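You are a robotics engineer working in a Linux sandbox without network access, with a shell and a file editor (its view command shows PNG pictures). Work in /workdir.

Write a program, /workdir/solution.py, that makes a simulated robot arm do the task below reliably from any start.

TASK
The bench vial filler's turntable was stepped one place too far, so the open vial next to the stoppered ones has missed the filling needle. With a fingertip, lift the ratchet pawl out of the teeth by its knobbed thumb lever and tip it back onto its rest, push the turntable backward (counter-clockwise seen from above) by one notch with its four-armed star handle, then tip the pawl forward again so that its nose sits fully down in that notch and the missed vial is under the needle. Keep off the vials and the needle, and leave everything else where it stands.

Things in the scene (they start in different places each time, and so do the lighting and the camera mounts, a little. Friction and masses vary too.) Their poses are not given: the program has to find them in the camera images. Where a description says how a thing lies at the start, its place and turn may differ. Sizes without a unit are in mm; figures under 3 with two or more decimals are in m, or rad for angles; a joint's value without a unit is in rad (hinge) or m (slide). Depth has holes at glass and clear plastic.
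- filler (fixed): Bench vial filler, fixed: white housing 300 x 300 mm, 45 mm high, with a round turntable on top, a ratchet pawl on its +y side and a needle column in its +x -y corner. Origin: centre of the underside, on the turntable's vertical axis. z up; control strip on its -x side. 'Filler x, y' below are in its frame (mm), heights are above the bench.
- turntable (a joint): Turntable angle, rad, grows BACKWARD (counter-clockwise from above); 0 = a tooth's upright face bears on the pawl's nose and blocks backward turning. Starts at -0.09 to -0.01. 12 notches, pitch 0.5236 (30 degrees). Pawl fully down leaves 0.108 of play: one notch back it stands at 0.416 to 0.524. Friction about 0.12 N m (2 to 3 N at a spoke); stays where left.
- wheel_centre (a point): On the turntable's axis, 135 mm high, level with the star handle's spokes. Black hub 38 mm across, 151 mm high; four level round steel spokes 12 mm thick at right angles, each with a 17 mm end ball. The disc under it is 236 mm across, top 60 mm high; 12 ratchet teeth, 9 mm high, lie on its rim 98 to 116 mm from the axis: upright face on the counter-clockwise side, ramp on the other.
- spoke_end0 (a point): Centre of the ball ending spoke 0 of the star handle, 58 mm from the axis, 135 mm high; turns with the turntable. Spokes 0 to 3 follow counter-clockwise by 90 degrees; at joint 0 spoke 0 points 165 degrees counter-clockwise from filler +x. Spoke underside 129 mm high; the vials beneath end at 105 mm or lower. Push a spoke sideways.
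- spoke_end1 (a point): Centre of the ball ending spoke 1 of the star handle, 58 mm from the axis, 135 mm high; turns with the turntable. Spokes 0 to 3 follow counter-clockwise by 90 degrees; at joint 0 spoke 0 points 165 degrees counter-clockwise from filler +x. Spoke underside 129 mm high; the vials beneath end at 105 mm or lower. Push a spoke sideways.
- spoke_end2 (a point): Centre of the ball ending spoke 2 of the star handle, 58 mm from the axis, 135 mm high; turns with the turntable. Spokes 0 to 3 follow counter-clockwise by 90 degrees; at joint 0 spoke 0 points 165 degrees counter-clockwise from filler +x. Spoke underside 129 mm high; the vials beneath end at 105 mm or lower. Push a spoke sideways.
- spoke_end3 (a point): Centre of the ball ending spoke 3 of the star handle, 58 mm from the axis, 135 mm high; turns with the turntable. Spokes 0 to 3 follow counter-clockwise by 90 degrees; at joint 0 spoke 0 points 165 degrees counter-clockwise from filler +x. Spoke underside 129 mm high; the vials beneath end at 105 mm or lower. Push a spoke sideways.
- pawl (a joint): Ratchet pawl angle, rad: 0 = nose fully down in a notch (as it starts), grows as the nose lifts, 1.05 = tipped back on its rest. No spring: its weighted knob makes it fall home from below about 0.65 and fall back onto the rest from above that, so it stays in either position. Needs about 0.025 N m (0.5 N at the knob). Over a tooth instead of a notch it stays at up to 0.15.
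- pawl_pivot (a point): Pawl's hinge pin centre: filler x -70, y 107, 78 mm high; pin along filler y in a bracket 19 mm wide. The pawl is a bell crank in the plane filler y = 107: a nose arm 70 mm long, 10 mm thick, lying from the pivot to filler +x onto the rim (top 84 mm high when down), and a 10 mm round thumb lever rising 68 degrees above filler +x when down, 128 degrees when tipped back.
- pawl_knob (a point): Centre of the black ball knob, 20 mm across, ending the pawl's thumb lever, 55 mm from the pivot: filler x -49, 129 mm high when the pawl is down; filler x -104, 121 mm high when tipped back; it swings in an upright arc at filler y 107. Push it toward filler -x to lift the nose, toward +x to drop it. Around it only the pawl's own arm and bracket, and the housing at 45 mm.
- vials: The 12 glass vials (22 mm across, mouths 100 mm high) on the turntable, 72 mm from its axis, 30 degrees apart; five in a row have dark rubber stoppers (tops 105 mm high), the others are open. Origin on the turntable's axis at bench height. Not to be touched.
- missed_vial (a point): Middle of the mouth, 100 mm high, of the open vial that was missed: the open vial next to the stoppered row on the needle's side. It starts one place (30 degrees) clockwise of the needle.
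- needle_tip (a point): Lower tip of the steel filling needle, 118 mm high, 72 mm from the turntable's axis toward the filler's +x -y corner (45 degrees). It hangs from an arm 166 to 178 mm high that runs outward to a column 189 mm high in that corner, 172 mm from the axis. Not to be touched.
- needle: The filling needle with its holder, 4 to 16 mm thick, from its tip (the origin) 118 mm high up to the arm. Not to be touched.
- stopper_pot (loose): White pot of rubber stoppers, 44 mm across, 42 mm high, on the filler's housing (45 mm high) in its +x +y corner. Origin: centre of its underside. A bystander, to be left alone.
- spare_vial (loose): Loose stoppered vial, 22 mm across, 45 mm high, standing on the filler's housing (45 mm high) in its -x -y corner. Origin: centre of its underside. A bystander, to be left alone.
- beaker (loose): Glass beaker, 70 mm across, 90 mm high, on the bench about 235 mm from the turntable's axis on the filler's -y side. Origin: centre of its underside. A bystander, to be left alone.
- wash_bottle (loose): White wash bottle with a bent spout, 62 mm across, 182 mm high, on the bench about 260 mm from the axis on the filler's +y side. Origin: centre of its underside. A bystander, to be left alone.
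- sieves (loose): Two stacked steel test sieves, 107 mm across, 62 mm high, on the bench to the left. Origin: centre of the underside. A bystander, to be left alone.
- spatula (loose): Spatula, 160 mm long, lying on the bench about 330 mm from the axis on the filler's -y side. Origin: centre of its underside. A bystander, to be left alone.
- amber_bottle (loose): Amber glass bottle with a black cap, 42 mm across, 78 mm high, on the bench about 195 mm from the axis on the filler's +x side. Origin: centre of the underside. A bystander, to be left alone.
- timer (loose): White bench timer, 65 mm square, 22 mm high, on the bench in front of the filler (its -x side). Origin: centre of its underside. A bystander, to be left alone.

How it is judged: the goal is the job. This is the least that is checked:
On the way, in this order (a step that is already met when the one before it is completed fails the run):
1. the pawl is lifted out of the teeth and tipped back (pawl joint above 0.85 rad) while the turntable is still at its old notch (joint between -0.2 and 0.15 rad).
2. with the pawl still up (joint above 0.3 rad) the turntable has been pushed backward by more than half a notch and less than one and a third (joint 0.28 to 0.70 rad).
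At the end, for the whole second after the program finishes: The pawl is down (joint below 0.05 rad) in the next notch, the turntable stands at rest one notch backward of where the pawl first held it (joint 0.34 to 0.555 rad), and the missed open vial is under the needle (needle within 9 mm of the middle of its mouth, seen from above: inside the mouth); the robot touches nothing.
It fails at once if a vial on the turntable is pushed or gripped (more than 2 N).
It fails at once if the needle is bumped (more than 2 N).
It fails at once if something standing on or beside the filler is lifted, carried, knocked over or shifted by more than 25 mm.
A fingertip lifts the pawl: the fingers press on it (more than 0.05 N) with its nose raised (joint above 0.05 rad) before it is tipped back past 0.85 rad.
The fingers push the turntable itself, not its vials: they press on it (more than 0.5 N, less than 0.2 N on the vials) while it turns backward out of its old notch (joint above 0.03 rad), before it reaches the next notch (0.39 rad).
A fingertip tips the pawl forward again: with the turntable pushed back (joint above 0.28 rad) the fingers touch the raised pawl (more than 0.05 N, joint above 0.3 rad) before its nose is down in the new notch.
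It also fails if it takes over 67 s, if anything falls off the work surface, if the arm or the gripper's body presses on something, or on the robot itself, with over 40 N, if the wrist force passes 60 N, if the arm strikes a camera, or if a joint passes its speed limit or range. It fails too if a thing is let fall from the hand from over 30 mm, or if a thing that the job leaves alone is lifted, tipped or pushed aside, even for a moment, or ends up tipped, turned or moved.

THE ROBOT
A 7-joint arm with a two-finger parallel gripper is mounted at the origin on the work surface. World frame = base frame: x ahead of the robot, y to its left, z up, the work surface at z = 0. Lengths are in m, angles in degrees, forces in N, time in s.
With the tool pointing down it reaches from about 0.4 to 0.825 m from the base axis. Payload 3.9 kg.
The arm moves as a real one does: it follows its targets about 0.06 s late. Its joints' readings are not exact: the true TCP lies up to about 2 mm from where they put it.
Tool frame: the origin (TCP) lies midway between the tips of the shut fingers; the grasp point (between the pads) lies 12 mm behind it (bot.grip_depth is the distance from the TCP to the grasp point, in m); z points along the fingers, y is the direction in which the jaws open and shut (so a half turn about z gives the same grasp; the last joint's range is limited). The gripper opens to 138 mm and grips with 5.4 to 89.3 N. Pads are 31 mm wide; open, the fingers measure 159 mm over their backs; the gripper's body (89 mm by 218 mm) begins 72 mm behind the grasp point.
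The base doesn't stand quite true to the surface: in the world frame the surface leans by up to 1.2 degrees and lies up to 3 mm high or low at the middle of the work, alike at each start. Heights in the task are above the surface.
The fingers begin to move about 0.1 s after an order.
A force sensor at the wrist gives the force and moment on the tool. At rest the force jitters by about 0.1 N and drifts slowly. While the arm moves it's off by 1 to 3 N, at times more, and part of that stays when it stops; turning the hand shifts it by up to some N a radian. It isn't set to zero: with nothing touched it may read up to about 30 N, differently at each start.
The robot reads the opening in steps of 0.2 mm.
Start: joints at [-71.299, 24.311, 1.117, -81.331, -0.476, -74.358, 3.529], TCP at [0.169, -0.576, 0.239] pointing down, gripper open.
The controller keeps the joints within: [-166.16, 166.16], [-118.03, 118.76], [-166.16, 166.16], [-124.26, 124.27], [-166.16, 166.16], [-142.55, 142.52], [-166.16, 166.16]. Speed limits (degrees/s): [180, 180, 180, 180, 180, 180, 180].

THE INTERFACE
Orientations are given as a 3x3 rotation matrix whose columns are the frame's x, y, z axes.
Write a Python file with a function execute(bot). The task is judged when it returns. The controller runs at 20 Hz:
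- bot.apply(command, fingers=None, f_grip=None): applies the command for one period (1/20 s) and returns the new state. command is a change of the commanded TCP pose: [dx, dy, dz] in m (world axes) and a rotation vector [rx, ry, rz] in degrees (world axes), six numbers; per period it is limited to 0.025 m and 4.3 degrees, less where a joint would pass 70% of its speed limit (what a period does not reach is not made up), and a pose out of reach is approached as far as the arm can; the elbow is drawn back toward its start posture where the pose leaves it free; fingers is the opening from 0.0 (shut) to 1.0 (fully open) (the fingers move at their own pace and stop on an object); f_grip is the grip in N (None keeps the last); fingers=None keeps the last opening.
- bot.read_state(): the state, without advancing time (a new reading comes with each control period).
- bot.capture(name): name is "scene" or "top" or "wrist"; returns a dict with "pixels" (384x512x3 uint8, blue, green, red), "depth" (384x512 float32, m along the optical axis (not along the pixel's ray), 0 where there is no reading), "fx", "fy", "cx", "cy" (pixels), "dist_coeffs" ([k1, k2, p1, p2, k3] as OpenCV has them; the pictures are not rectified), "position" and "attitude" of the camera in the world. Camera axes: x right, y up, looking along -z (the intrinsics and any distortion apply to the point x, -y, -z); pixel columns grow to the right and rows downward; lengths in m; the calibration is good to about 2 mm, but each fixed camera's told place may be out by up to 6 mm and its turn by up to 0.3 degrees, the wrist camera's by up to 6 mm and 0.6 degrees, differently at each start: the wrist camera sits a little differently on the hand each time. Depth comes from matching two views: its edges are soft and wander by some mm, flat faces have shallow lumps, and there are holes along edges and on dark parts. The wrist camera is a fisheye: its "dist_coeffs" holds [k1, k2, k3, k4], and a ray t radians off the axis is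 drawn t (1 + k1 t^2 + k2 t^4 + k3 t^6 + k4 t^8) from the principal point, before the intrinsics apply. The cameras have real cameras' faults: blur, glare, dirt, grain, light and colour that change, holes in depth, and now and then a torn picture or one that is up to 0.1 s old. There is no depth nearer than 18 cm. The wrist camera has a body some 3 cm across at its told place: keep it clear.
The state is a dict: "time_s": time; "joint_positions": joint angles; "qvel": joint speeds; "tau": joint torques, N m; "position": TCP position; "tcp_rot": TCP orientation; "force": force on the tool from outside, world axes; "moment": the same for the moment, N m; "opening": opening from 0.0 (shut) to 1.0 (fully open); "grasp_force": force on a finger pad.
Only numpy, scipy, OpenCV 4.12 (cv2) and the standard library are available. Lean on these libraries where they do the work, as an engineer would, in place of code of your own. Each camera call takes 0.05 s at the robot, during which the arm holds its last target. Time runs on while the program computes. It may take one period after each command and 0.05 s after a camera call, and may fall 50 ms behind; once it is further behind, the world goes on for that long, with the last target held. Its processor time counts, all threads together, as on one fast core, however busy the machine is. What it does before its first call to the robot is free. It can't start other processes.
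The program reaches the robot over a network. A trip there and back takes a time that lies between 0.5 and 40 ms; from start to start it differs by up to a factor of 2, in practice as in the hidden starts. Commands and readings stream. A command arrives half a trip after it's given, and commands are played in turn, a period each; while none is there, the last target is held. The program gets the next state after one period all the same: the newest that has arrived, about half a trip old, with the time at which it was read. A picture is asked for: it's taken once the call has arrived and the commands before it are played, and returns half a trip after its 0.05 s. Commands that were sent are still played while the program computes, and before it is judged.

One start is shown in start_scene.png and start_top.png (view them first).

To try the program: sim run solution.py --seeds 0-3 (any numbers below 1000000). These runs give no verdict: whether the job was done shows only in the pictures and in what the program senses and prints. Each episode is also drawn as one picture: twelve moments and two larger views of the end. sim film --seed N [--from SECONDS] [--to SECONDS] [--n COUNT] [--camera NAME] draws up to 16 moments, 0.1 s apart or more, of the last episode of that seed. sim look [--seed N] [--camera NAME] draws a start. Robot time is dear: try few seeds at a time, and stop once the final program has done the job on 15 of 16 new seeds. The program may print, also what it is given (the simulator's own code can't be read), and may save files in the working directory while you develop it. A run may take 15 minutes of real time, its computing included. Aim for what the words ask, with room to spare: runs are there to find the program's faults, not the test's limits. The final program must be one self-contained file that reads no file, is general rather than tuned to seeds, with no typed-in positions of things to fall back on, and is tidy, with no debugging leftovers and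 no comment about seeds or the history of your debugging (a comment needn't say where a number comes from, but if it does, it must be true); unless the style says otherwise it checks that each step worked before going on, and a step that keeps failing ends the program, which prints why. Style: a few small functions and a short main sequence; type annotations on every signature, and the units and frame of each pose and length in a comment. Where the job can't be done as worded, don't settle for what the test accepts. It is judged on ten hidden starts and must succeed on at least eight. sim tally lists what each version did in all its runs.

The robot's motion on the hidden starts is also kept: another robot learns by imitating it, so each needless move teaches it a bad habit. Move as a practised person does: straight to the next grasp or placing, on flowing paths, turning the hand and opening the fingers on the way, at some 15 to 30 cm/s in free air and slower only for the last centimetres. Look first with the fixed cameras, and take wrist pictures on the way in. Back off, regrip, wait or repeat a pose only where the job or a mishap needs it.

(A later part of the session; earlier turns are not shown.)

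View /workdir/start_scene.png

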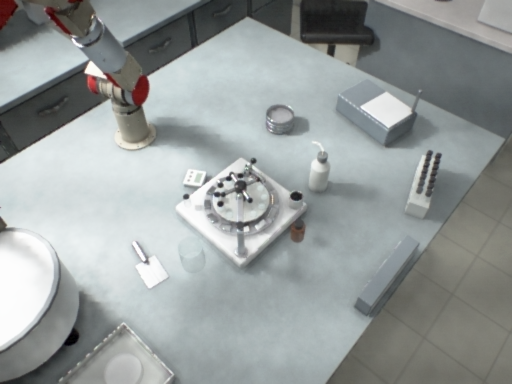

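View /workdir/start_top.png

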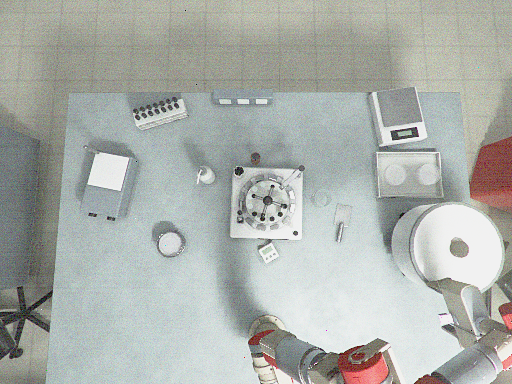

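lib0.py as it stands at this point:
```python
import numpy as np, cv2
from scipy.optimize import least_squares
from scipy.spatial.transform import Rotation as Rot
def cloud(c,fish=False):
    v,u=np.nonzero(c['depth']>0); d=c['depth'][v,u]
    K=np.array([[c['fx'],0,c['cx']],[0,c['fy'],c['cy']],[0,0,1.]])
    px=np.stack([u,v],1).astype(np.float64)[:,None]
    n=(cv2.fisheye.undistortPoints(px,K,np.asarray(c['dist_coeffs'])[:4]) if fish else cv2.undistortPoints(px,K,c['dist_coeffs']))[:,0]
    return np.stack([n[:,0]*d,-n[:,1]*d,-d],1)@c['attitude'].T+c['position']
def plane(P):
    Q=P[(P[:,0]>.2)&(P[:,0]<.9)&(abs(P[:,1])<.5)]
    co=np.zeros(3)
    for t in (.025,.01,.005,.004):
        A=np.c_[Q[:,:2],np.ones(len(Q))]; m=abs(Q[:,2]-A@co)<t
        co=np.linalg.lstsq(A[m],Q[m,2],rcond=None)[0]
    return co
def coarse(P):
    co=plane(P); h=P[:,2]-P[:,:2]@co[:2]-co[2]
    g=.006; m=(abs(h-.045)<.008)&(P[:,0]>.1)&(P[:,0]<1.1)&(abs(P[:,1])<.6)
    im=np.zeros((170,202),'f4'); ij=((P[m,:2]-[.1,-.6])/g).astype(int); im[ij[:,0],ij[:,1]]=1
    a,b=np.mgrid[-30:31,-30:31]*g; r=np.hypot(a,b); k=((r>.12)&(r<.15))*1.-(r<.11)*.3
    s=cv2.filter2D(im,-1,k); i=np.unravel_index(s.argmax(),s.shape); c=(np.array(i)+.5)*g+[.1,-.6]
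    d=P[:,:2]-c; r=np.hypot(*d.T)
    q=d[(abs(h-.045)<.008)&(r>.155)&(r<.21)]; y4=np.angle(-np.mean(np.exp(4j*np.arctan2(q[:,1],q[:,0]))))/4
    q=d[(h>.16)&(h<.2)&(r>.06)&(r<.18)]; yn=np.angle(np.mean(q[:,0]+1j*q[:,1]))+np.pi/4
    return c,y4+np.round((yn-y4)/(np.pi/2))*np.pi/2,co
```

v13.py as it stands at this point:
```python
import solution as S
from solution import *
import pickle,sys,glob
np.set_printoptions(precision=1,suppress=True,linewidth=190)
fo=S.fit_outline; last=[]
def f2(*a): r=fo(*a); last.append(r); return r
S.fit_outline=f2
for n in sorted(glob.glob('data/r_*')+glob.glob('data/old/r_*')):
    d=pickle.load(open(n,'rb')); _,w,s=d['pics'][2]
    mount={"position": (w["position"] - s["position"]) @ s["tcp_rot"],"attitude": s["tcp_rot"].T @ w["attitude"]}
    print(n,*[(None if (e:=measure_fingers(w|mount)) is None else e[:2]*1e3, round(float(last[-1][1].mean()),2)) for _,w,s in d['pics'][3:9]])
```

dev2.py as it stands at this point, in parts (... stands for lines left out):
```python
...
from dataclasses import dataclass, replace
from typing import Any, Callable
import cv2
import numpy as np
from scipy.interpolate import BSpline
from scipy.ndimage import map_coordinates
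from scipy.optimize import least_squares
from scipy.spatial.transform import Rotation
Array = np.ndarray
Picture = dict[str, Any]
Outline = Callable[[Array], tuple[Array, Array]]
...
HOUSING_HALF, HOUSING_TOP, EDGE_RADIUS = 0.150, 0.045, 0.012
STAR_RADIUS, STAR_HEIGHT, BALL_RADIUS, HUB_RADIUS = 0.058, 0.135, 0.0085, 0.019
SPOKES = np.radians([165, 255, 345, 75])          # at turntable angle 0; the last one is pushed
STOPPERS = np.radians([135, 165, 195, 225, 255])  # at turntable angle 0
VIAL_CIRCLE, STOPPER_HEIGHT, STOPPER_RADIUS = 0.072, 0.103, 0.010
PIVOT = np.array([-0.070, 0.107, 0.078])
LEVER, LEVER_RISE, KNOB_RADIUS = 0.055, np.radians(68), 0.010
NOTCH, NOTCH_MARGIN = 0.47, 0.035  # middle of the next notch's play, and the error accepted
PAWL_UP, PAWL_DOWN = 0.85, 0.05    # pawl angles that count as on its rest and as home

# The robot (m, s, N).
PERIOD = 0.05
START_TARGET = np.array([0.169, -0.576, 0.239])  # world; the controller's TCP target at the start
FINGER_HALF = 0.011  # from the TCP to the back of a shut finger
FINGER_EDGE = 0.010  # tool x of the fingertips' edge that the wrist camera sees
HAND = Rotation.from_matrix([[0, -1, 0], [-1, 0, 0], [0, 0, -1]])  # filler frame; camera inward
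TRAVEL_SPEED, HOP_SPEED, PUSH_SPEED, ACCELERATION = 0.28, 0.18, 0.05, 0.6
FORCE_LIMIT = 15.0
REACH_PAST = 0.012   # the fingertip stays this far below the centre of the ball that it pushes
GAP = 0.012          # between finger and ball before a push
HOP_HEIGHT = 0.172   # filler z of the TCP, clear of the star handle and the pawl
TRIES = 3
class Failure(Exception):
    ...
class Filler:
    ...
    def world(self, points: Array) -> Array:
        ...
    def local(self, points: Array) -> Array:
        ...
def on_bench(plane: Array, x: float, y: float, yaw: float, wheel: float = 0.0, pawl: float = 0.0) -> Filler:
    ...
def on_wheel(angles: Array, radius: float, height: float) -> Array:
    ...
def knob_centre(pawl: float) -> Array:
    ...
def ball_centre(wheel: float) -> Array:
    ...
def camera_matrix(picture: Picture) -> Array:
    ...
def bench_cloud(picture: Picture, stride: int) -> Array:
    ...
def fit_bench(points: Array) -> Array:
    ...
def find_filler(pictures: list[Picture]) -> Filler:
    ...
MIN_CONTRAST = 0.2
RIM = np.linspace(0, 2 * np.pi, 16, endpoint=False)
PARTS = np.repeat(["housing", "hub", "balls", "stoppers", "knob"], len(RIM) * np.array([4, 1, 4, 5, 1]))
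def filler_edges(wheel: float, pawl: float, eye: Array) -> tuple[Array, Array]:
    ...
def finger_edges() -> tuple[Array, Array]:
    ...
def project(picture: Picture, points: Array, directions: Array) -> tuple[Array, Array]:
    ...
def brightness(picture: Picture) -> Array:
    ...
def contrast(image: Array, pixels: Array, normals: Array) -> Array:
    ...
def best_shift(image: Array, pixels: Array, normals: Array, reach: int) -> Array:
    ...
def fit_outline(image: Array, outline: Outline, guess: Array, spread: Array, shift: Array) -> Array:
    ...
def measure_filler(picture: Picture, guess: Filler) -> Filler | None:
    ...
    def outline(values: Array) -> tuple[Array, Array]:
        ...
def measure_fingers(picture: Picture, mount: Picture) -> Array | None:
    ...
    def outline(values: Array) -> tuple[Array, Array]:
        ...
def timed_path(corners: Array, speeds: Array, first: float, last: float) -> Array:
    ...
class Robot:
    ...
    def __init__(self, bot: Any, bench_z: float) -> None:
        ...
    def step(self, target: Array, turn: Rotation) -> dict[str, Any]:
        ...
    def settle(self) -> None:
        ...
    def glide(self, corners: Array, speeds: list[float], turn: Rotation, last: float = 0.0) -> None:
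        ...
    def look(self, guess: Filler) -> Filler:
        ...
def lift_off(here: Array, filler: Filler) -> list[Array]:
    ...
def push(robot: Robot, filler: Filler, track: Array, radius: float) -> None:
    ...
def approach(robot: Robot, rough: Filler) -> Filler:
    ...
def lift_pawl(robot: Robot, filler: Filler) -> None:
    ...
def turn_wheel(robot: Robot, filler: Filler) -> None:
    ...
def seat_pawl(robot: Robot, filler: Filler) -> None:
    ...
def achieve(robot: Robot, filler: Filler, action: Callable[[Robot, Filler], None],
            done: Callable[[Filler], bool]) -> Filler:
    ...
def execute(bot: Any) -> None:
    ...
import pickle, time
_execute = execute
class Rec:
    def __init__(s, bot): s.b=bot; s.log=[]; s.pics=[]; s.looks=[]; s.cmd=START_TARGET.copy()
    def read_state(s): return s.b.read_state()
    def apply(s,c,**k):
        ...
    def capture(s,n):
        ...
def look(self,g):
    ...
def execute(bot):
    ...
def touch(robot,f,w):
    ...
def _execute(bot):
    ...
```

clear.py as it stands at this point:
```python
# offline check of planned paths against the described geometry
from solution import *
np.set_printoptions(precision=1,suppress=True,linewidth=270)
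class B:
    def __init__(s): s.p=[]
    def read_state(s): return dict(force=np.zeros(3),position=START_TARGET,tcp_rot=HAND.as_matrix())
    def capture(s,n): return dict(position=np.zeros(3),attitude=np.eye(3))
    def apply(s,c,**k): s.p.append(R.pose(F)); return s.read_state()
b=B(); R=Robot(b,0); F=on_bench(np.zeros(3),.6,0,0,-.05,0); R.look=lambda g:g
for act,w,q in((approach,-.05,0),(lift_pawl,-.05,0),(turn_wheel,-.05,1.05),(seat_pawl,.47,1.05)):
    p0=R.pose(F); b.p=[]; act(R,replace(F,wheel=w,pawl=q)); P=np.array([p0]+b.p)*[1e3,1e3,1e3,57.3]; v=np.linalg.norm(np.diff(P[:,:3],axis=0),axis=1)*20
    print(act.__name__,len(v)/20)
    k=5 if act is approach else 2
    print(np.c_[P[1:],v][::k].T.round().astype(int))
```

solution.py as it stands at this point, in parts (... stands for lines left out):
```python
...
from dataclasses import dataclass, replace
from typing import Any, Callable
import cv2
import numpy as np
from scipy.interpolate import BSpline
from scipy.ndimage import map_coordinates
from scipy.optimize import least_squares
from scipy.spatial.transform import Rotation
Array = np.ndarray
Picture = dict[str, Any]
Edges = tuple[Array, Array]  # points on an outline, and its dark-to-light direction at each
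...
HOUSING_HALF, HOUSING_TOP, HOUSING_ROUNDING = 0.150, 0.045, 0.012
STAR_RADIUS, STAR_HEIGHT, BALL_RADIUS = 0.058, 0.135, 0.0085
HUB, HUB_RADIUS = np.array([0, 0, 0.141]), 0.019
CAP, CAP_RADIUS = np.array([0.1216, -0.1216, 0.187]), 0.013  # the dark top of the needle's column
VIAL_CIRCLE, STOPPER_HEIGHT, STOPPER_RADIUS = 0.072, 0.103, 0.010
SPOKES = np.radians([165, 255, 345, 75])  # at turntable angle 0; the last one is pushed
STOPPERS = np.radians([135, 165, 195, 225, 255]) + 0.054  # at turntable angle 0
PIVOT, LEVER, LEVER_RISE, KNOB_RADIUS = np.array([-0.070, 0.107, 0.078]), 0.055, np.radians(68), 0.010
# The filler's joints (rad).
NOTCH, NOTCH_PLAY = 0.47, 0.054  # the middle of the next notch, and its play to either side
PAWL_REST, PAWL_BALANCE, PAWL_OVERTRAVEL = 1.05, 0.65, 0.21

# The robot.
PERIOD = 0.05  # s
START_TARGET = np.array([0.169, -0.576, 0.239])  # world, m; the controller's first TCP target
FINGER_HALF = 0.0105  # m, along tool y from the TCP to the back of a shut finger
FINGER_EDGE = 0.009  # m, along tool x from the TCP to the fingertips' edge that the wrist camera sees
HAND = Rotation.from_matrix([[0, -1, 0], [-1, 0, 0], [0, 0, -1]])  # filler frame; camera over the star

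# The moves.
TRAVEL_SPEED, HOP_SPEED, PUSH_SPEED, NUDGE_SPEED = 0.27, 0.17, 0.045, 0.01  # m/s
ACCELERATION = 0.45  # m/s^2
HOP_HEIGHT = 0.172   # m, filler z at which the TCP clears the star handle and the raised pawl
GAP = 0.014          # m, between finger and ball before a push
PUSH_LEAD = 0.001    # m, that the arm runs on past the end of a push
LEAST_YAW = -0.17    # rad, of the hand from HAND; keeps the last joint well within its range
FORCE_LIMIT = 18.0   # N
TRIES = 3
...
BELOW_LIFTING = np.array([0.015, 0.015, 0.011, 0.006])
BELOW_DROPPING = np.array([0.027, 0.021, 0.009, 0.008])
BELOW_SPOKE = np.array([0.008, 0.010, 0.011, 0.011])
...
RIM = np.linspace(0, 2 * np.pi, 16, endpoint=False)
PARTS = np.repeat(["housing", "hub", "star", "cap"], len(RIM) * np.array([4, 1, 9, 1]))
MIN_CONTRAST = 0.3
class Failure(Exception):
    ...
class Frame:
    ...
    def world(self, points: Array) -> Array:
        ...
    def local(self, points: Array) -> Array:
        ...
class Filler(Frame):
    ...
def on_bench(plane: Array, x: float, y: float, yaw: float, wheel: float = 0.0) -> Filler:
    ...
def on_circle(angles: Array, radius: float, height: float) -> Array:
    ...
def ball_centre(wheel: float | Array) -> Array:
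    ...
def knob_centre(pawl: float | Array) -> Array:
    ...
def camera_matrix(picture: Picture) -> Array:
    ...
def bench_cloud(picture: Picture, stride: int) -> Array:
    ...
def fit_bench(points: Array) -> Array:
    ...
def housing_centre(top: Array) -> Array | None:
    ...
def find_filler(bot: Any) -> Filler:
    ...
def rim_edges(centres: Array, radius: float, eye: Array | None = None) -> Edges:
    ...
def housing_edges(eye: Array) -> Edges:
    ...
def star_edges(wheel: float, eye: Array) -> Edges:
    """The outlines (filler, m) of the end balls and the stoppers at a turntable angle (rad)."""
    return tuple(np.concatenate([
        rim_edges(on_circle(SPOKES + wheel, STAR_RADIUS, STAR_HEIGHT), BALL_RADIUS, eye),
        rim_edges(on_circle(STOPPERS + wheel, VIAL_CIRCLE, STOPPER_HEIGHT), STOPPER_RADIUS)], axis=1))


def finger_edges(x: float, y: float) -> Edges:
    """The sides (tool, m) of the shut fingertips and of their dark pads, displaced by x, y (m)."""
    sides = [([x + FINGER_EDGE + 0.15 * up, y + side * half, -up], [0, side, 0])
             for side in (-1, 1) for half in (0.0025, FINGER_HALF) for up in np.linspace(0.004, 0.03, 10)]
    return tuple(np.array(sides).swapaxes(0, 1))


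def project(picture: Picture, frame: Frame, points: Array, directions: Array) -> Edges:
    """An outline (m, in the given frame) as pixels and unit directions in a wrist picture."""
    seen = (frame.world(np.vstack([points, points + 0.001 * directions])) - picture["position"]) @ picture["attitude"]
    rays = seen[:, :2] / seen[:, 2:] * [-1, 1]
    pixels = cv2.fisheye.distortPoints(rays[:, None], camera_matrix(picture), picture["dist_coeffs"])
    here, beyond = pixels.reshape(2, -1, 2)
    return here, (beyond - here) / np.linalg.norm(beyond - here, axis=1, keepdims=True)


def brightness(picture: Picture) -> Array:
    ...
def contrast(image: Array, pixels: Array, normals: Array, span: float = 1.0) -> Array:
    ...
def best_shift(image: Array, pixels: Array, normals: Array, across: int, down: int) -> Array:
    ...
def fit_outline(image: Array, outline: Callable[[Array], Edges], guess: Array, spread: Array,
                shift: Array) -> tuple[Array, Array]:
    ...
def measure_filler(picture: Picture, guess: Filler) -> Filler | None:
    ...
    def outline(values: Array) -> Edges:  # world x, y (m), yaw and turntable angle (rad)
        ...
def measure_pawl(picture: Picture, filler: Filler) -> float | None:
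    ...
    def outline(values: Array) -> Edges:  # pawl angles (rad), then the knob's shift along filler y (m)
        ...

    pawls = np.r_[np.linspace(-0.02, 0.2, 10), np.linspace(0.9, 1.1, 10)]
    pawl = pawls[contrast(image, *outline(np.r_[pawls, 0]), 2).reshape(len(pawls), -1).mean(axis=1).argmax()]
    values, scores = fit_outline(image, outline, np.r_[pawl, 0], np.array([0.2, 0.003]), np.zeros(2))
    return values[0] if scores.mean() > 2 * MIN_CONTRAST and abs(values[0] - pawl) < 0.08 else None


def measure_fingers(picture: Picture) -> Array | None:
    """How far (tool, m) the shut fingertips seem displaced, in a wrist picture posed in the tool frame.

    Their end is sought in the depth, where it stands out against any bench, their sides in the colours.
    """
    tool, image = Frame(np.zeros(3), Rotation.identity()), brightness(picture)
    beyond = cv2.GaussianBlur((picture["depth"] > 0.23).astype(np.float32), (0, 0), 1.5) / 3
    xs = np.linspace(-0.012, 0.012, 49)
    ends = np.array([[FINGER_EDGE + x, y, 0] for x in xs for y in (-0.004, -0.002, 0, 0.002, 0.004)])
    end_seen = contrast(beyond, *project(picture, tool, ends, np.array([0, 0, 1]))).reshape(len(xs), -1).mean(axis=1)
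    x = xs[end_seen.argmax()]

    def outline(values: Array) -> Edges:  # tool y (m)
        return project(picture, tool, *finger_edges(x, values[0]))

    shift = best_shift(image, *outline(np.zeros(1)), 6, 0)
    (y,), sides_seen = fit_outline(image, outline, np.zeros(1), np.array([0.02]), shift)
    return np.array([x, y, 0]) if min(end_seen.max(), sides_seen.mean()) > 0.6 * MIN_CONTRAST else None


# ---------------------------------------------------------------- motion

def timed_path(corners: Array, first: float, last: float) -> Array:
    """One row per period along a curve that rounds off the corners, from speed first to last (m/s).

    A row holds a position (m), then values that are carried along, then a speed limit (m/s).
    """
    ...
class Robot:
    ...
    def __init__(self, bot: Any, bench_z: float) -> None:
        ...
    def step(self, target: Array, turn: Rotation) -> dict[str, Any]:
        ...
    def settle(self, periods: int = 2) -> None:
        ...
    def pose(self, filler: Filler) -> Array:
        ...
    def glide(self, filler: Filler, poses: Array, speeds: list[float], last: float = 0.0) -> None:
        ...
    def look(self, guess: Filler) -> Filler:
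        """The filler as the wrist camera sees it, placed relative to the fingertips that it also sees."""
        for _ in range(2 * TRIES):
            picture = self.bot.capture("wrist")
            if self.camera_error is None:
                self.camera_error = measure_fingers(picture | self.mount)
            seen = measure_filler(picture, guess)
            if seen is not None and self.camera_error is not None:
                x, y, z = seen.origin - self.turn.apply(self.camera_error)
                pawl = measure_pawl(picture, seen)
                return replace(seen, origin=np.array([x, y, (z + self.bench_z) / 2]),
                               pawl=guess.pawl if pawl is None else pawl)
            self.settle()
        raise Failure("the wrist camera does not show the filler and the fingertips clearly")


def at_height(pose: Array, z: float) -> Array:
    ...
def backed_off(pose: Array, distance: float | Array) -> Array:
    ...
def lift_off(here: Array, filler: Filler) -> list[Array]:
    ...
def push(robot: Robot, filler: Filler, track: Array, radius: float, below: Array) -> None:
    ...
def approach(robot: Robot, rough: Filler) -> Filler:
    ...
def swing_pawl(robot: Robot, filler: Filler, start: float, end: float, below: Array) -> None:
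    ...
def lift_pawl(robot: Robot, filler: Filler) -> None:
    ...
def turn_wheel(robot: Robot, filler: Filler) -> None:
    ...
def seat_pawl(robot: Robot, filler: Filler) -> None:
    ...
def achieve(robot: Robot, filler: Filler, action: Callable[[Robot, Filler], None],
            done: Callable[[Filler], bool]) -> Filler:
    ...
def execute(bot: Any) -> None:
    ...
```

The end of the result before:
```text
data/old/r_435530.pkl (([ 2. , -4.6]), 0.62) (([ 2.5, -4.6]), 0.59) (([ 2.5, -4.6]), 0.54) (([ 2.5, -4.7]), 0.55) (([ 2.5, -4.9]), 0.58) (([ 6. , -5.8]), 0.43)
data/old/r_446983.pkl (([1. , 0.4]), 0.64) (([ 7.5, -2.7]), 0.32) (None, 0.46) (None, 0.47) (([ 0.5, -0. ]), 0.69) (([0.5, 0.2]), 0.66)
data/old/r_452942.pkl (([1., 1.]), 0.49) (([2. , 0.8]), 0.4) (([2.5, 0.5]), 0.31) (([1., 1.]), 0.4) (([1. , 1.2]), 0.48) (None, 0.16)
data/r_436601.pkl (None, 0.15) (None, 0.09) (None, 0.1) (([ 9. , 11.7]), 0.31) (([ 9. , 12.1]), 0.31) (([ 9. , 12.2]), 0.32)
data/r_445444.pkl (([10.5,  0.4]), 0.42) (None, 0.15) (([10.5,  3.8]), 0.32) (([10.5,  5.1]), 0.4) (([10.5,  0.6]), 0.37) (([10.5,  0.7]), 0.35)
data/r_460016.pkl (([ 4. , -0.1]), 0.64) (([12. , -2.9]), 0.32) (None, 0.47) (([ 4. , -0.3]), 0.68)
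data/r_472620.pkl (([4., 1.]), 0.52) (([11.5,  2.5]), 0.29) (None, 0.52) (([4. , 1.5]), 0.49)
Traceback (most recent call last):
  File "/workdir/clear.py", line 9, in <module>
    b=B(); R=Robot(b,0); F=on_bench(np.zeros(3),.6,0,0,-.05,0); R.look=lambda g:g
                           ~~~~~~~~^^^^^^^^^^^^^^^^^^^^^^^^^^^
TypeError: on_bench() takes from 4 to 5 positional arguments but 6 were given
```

```bash
cd /workdir; cat > v14.py <<'E'
from solution import *
import pickle,glob
from lib0 import cloud
np.set_printoptions(precision=1,suppress=True,linewidth=190)
ims=[];k=8
for n in sorted(glob.glob('data/r_*')+glob.glob('data/old/r_*')):
    d=pickle.load(open(n,'rb')); _,w,s=d['pics'][2]
    mount={"position": (w["position"] - s["position"]) @ s["tcp_rot"],"attitude": s["tcp_rot"].T @ w["attitude"]}
    w=d['pics'][3][1]|mount
    im=cv2.resize((255*(w['pixels']/255.)**.7).astype('u1'),None,fx=k,fy=k,interpolation=cv2.INTER_CUBIC)
    D=w['depth']; h=cv2.applyColorMap(np.clip((D-.17)/.06*255,0,255).astype('u1'),cv2.COLORMAP_TURBO);h[D==0]=0; h=cv2.resize(h,None,fx=k,fy=k,interpolation=0)
    for u in project(w,Frame(np.zeros(3),Rotation.identity()),*finger_edges(0,0))[0]: cv2.circle(im,tuple(np.round((u+.5)*k-.5).astype(int)),1,(0,0,255),-1)
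    ims.append(np.vstack([im[190*k:242*k,235*k:295*k],h[190*k:220*k,235*k:295*k]]))
    P=cloud(w,True)*1e3; m=(np.linalg.norm(P,axis=1)<30); print(n,m.sum(),np.median(P[m],0),P[m].min(0),P[m].max(0))
ims.append(ims[0]*0)
cv2.imwrite('a.png',np.vstack([np.hstack(ims[:4]),np.hstack(ims[4:8])]))
E
python3 v14.py
```

View /workdir/a.png

```text
data/old/r_435530.pkl 20 [10.3 -5.2 -6.5] [ -0.3 -14.9 -11.3] [11.6  5.3 24.9]
data/old/r_446983.pkl 31 [ 9.2  1.6 -8. ] [  4.1  -8.8 -12. ] [10.  10.5  9.5]
data/old/r_452942.pkl 28 [ 9.8  2.2 -6.9] [  3.8  -8.8 -11.1] [11.  14.6  6.1]
data/r_436601.pkl 37 [14.6  1.9 -4.6] [  6.8 -10.3  -9.7] [15.5 13.1 21.1]
data/r_445444.pkl 25 [17.9 -1.3 -4.5] [ 8.5 -8.7 -9.2] [18.6 14.8 21.5]
data/r_460016.pkl 9 [12.1 -0.9 -2.2] [  3.1 -10.3  -7.3] [13.1 12.7 21.1]
data/r_472620.pkl 13 [13.5  4.7 -7.6] [ 11.9  -8.9 -10.4] [14.3 11.1 -2.9]
```

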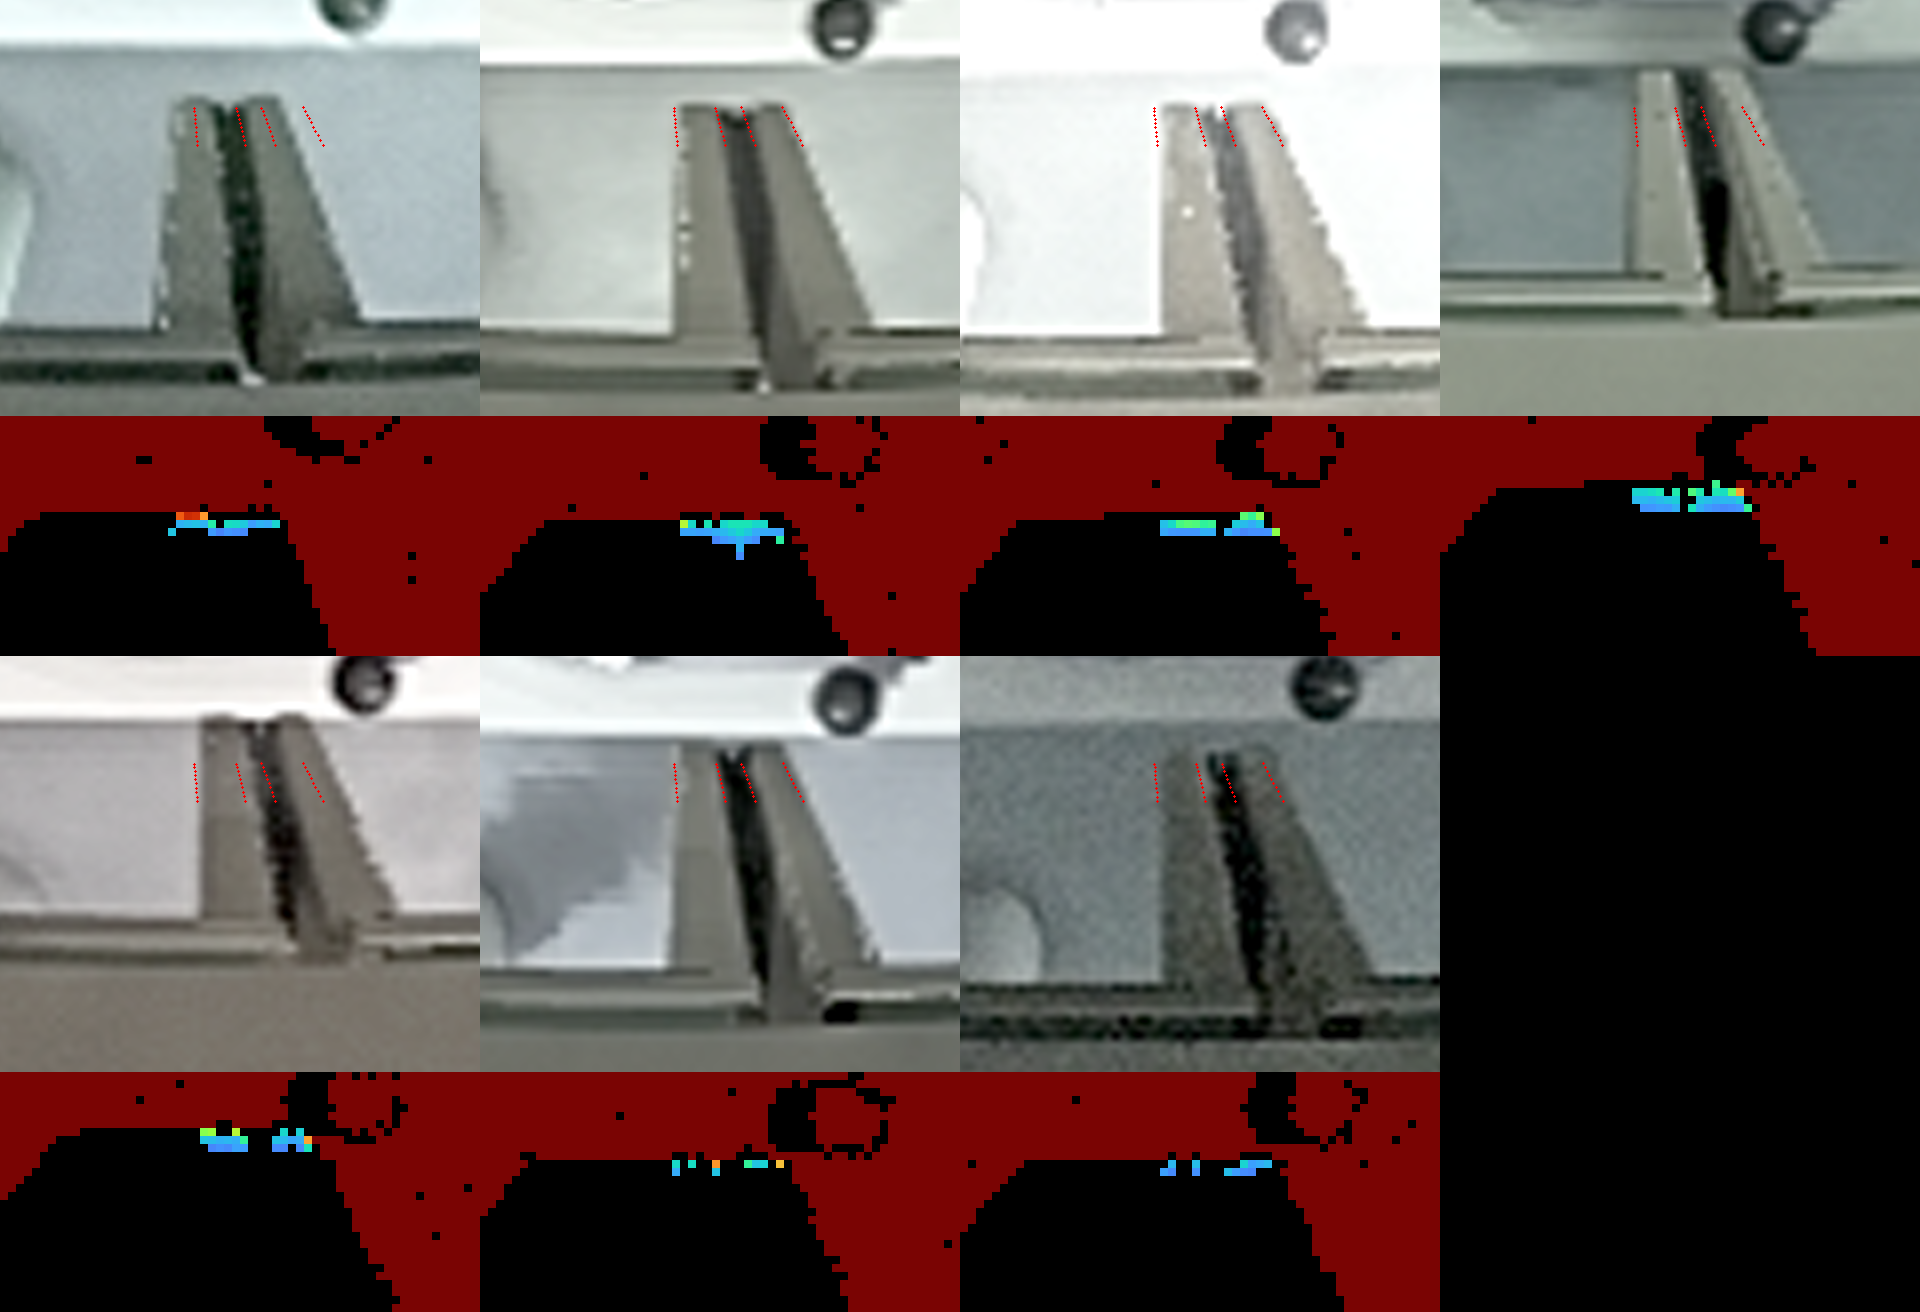

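```bash
cd /workdir; python3 - <<'E'
s=open('solution.py').read()
a=s.index('def finger_edges'); b=s.index('def project')
s=s[:a]+'''def pad_edges(x: float, y: float) -> Edges:
    """The sides (tool, m) of the dark line that the shut fingers' pads make, displaced by x, y (m)."""
    sides = [([x + FINGER_EDGE, y + side * PAD_THICKNESS, -up], [0, side, 0])
             for side in (-1, 1) for up in np.linspace(0.005, 0.045, 16)]
    return tuple(np.array(sides).swapaxes(0, 1))


'''+s[b:]
a=s.index('def measure_fingers'); b=s.index('# ---------------------------------------------------------------- motion')
s=s[:a]+'''def measure_fingers(picture: Picture) -> Array:
    """How far (tool, m) the shut fingertips seem displaced in a wrist picture posed in the tool frame.

    x comes from their end in the depth, y from the line between them; either is 0 if it does not show.
    """
    tool, image = Frame(np.zeros(3), Rotation.identity()), brightness(picture)
    beyond = cv2.GaussianBlur((picture["depth"] > 0.23).astype(np.float32), (0, 0), 1.5) / 3
    xs = np.linspace(-0.009, 0.009, 37)
    ends = np.array([[FINGER_EDGE + x, y, 0] for x in xs for y in np.linspace(-0.02, 0.005, 12)])
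    end_seen = contrast(beyond, *project(picture, tool, ends, np.array([0, 0, 1]))).reshape(len(xs), -1).mean(axis=1)
    x = xs[end_seen.argmax()] if end_seen.max() > MIN_CONTRAST else 0.0

    def outline(values: Array) -> Edges:  # tool y (m)
        return project(picture, tool, *pad_edges(x, values[0]))

    shift = best_shift(image, *outline(np.zeros(1)), 5, 0)
    (y,), line_seen = fit_outline(image, outline, np.zeros(1), np.array([0.02]), shift)
    return np.array([x, y if line_seen.mean() > MIN_CONTRAST else 0.0, 0.0])


'''+s[b:]
s=s.replace("FINGER_EDGE = 0.009  # m, along tool x from the TCP to the fingertips' edge that the wrist camera sees","FINGER_EDGE = 0.0145  # m, along tool x from the TCP to the fingertips' edge that the wrist camera sees\nPAD_THICKNESS = 0.0025  # m").replace("FINGER_HALF = 0.0105 ","FINGER_HALF = 0.011 ")
s=s.replace('''            if self.camera_error is None:
                self.camera_error = measure_fingers(picture | self.mount)
            seen = measure_filler(picture, guess)
            if seen is not None and self.camera_error is not None:
''','''            if (seen := measure_filler(picture, guess)) is not None:
                if self.camera_error is None:
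                    self.camera_error = measure_fingers(picture | self.mount)
''').replace("show the filler and the fingertips clearly","show the filler clearly")
open('solution.py','w').write(s)
E
python3 v13.py | sed 's/array//g'; sed -i 's/-.05,0); R.look/-.05); R.look/' clear.py; python3 clear.py
```

```text
data/old/r_435530.pkl (([-3.5, -4. ]), 0.81) (([-3.5, -4. ]), 0.8) (([ 0. , -4.4]), 0.45) (([ 0. , -4.5]), 0.45) (([-3., -4.]), 0.79) (([ 0. , -4.7]), 0.76)
data/old/r_446983.pkl (([-5.,  1.]), 0.79) (([ 0. , -0.3]), 0.65) (([ 0. , -0.2]), 0.39) (([ 0. , -0.2]), 0.39) (([-4.5,  0.7]), 0.74) (([ 0. , -0.2]), 0.54)
data/old/r_452942.pkl (([-4.5,  1.9]), 0.64) (([-4.5,  2. ]), 0.62) (([0. , 0.9]), 0.4) (([0. , 0.9]), 0.4) (([-3.5,  1.8]), 0.56) (([0., 1.]), 0.51)
data/r_436601.pkl (([ 3.5, -0.2]), 0.94) (([ 2. , -0.2]), 0.95) (([ 2. , -0.2]), 0.96) (([ 2. , -0.1]), 0.96) (([ 3.5, -0.4]), 0.91) (([ 3.5, -0.4]), 0.91)
data/r_445444.pkl (([5. , 1.3]), 0.62) (([0. , 2.4]), 0.92) (([0. , 2.4]), 0.91) (([5. , 1.2]), 0.55) (([6.5, 1. ]), 0.4) (([5.5, 1.1]), 0.47)
data/r_460016.pkl (([-1.5,  0.3]), 0.88) (([0., 0.]), 0.75) (([ 0. , -0.1]), 0.6) (([-1.5,  0.4]), 0.86)
data/r_472620.pkl (([-1.5,  1.9]), 0.85) (([0. , 1.5]), 0.8) (([0. , 1.6]), 0.58) (([-1.5,  2. ]), 0.9)
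approach 3.65
[[-431 -427 -407 -373 -338 -303 -268 -233 -198 -163 -128  -94  -59  -29  -15]
 [-576 -570 -536 -481 -424 -366 -309 -251 -194 -137  -80  -23   33   83  106]
 [ 240  257  278  290  294  295  293  289  285  279  271  261  246  223  196]
 [   0    0    0    0    0    0    0    0    0    0    0    0    0    0    0]
 [  13  119  225  269  269  269  269  269  269  269  269  269  269  220  118]]
lift_pawl 2.4
[[-14 -14 -14 -14 -15 -15 -16 -18 -22 -26 -30 -35 -39 -43 -48 -52 -56 -59 -63 -66 -69 -71 -74 -74]
 [107 107 107 107 107 107 107 107 107 107 107 107 107 107 107 107 107 107 107 107 107 107 107 107]
 [183 172 158 146 135 127 121 116 114 114 115 116 118 119 120 120 121 121 121 121 121 121 121 121]
 [  0   0   0   0   0   0   0   0   0   0   0   0   0   0   0   0   0   0   0   0   0   0   0   0]
 [ 78 122 141 117  95  77  62  51  38  44  44  44  44  44  43  41  39  36  33  31  28  26  23   0]]
turn_wheel 2.95
[[-74 -74 -73 -69 -61 -50 -36 -21  -6  10  24  38  47  51  52  51  50  47  43  38  34  30  26  22  18  15  12  10   8   8]
 [107 107 106 105 101  96  89  83  76  69  62  56  52  50  49  49  50  50  51  52  53  55  56  57  58  59  60  61  61  61]
 [122 126 134 146 157 164 170 172 172 171 169 166 160 154 145 137 131 127 126 125 125 124 124 124 124 124 124 124 124 124]
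 [  0   0   0   0  -1  -2  -3  -4  -5  -6  -8  -9  -9 -10 -10 -10 -10 -10 -10  -9  -8  -6  -3  -1   2   5   8  10  12  12]
 [ 17  54  98 134 133 152 167 167 167 166 162 148 105  76  91  77  60  47  44  44  44  44  43  40  36  33  29  25  11   0]]
seat_pawl 4.5
[[   9   13   18   21   22   19   11   -2  -18  -34  -51  -67  -83  -99 -114 -127 -135 -139 -139 -139 -138 -137 -136 -133 -129 -126 -122 -120 -117 -114 -111 -107 -104 -101  -98  -96  -94  -94  -94  -94  -94  -94  -94  -94  -94]
 [  61   62   63   64   64   65   67   70   75   79   83   88   92   96  100  104  106  107  107  107  107  107  107  107  107  107  107  107  107  107  107  107  107  107  107  107  107  107  107  107  107  107  107  107  107]
 [ 124  125  130  139  149  156  162  167  170  171  172  172  171  169  164  158  149  139  128  119  111  105   99   97   99  101  104  108  111  115  117  120  121  123  124  124  125  125  127  134  145  160  173  182  186]
 [  12   12   12   12   12   12   11   10    9    8    7    5    4    3    2    1    0    0    0    0    0    0    0    0    0    0    0    0    0    0    0    0    0    0    0    0    0    0    0    0    0    0    0    0    0]
 [  12   55   75  114   88   78  113  157  169  169  169  169  168  164  159  144  114  112  103   87   74   63   53   31   45   45   45   45   45   44   42   39   36   32   29   25   11    0   33   77  121  160  121   77   33]]
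```

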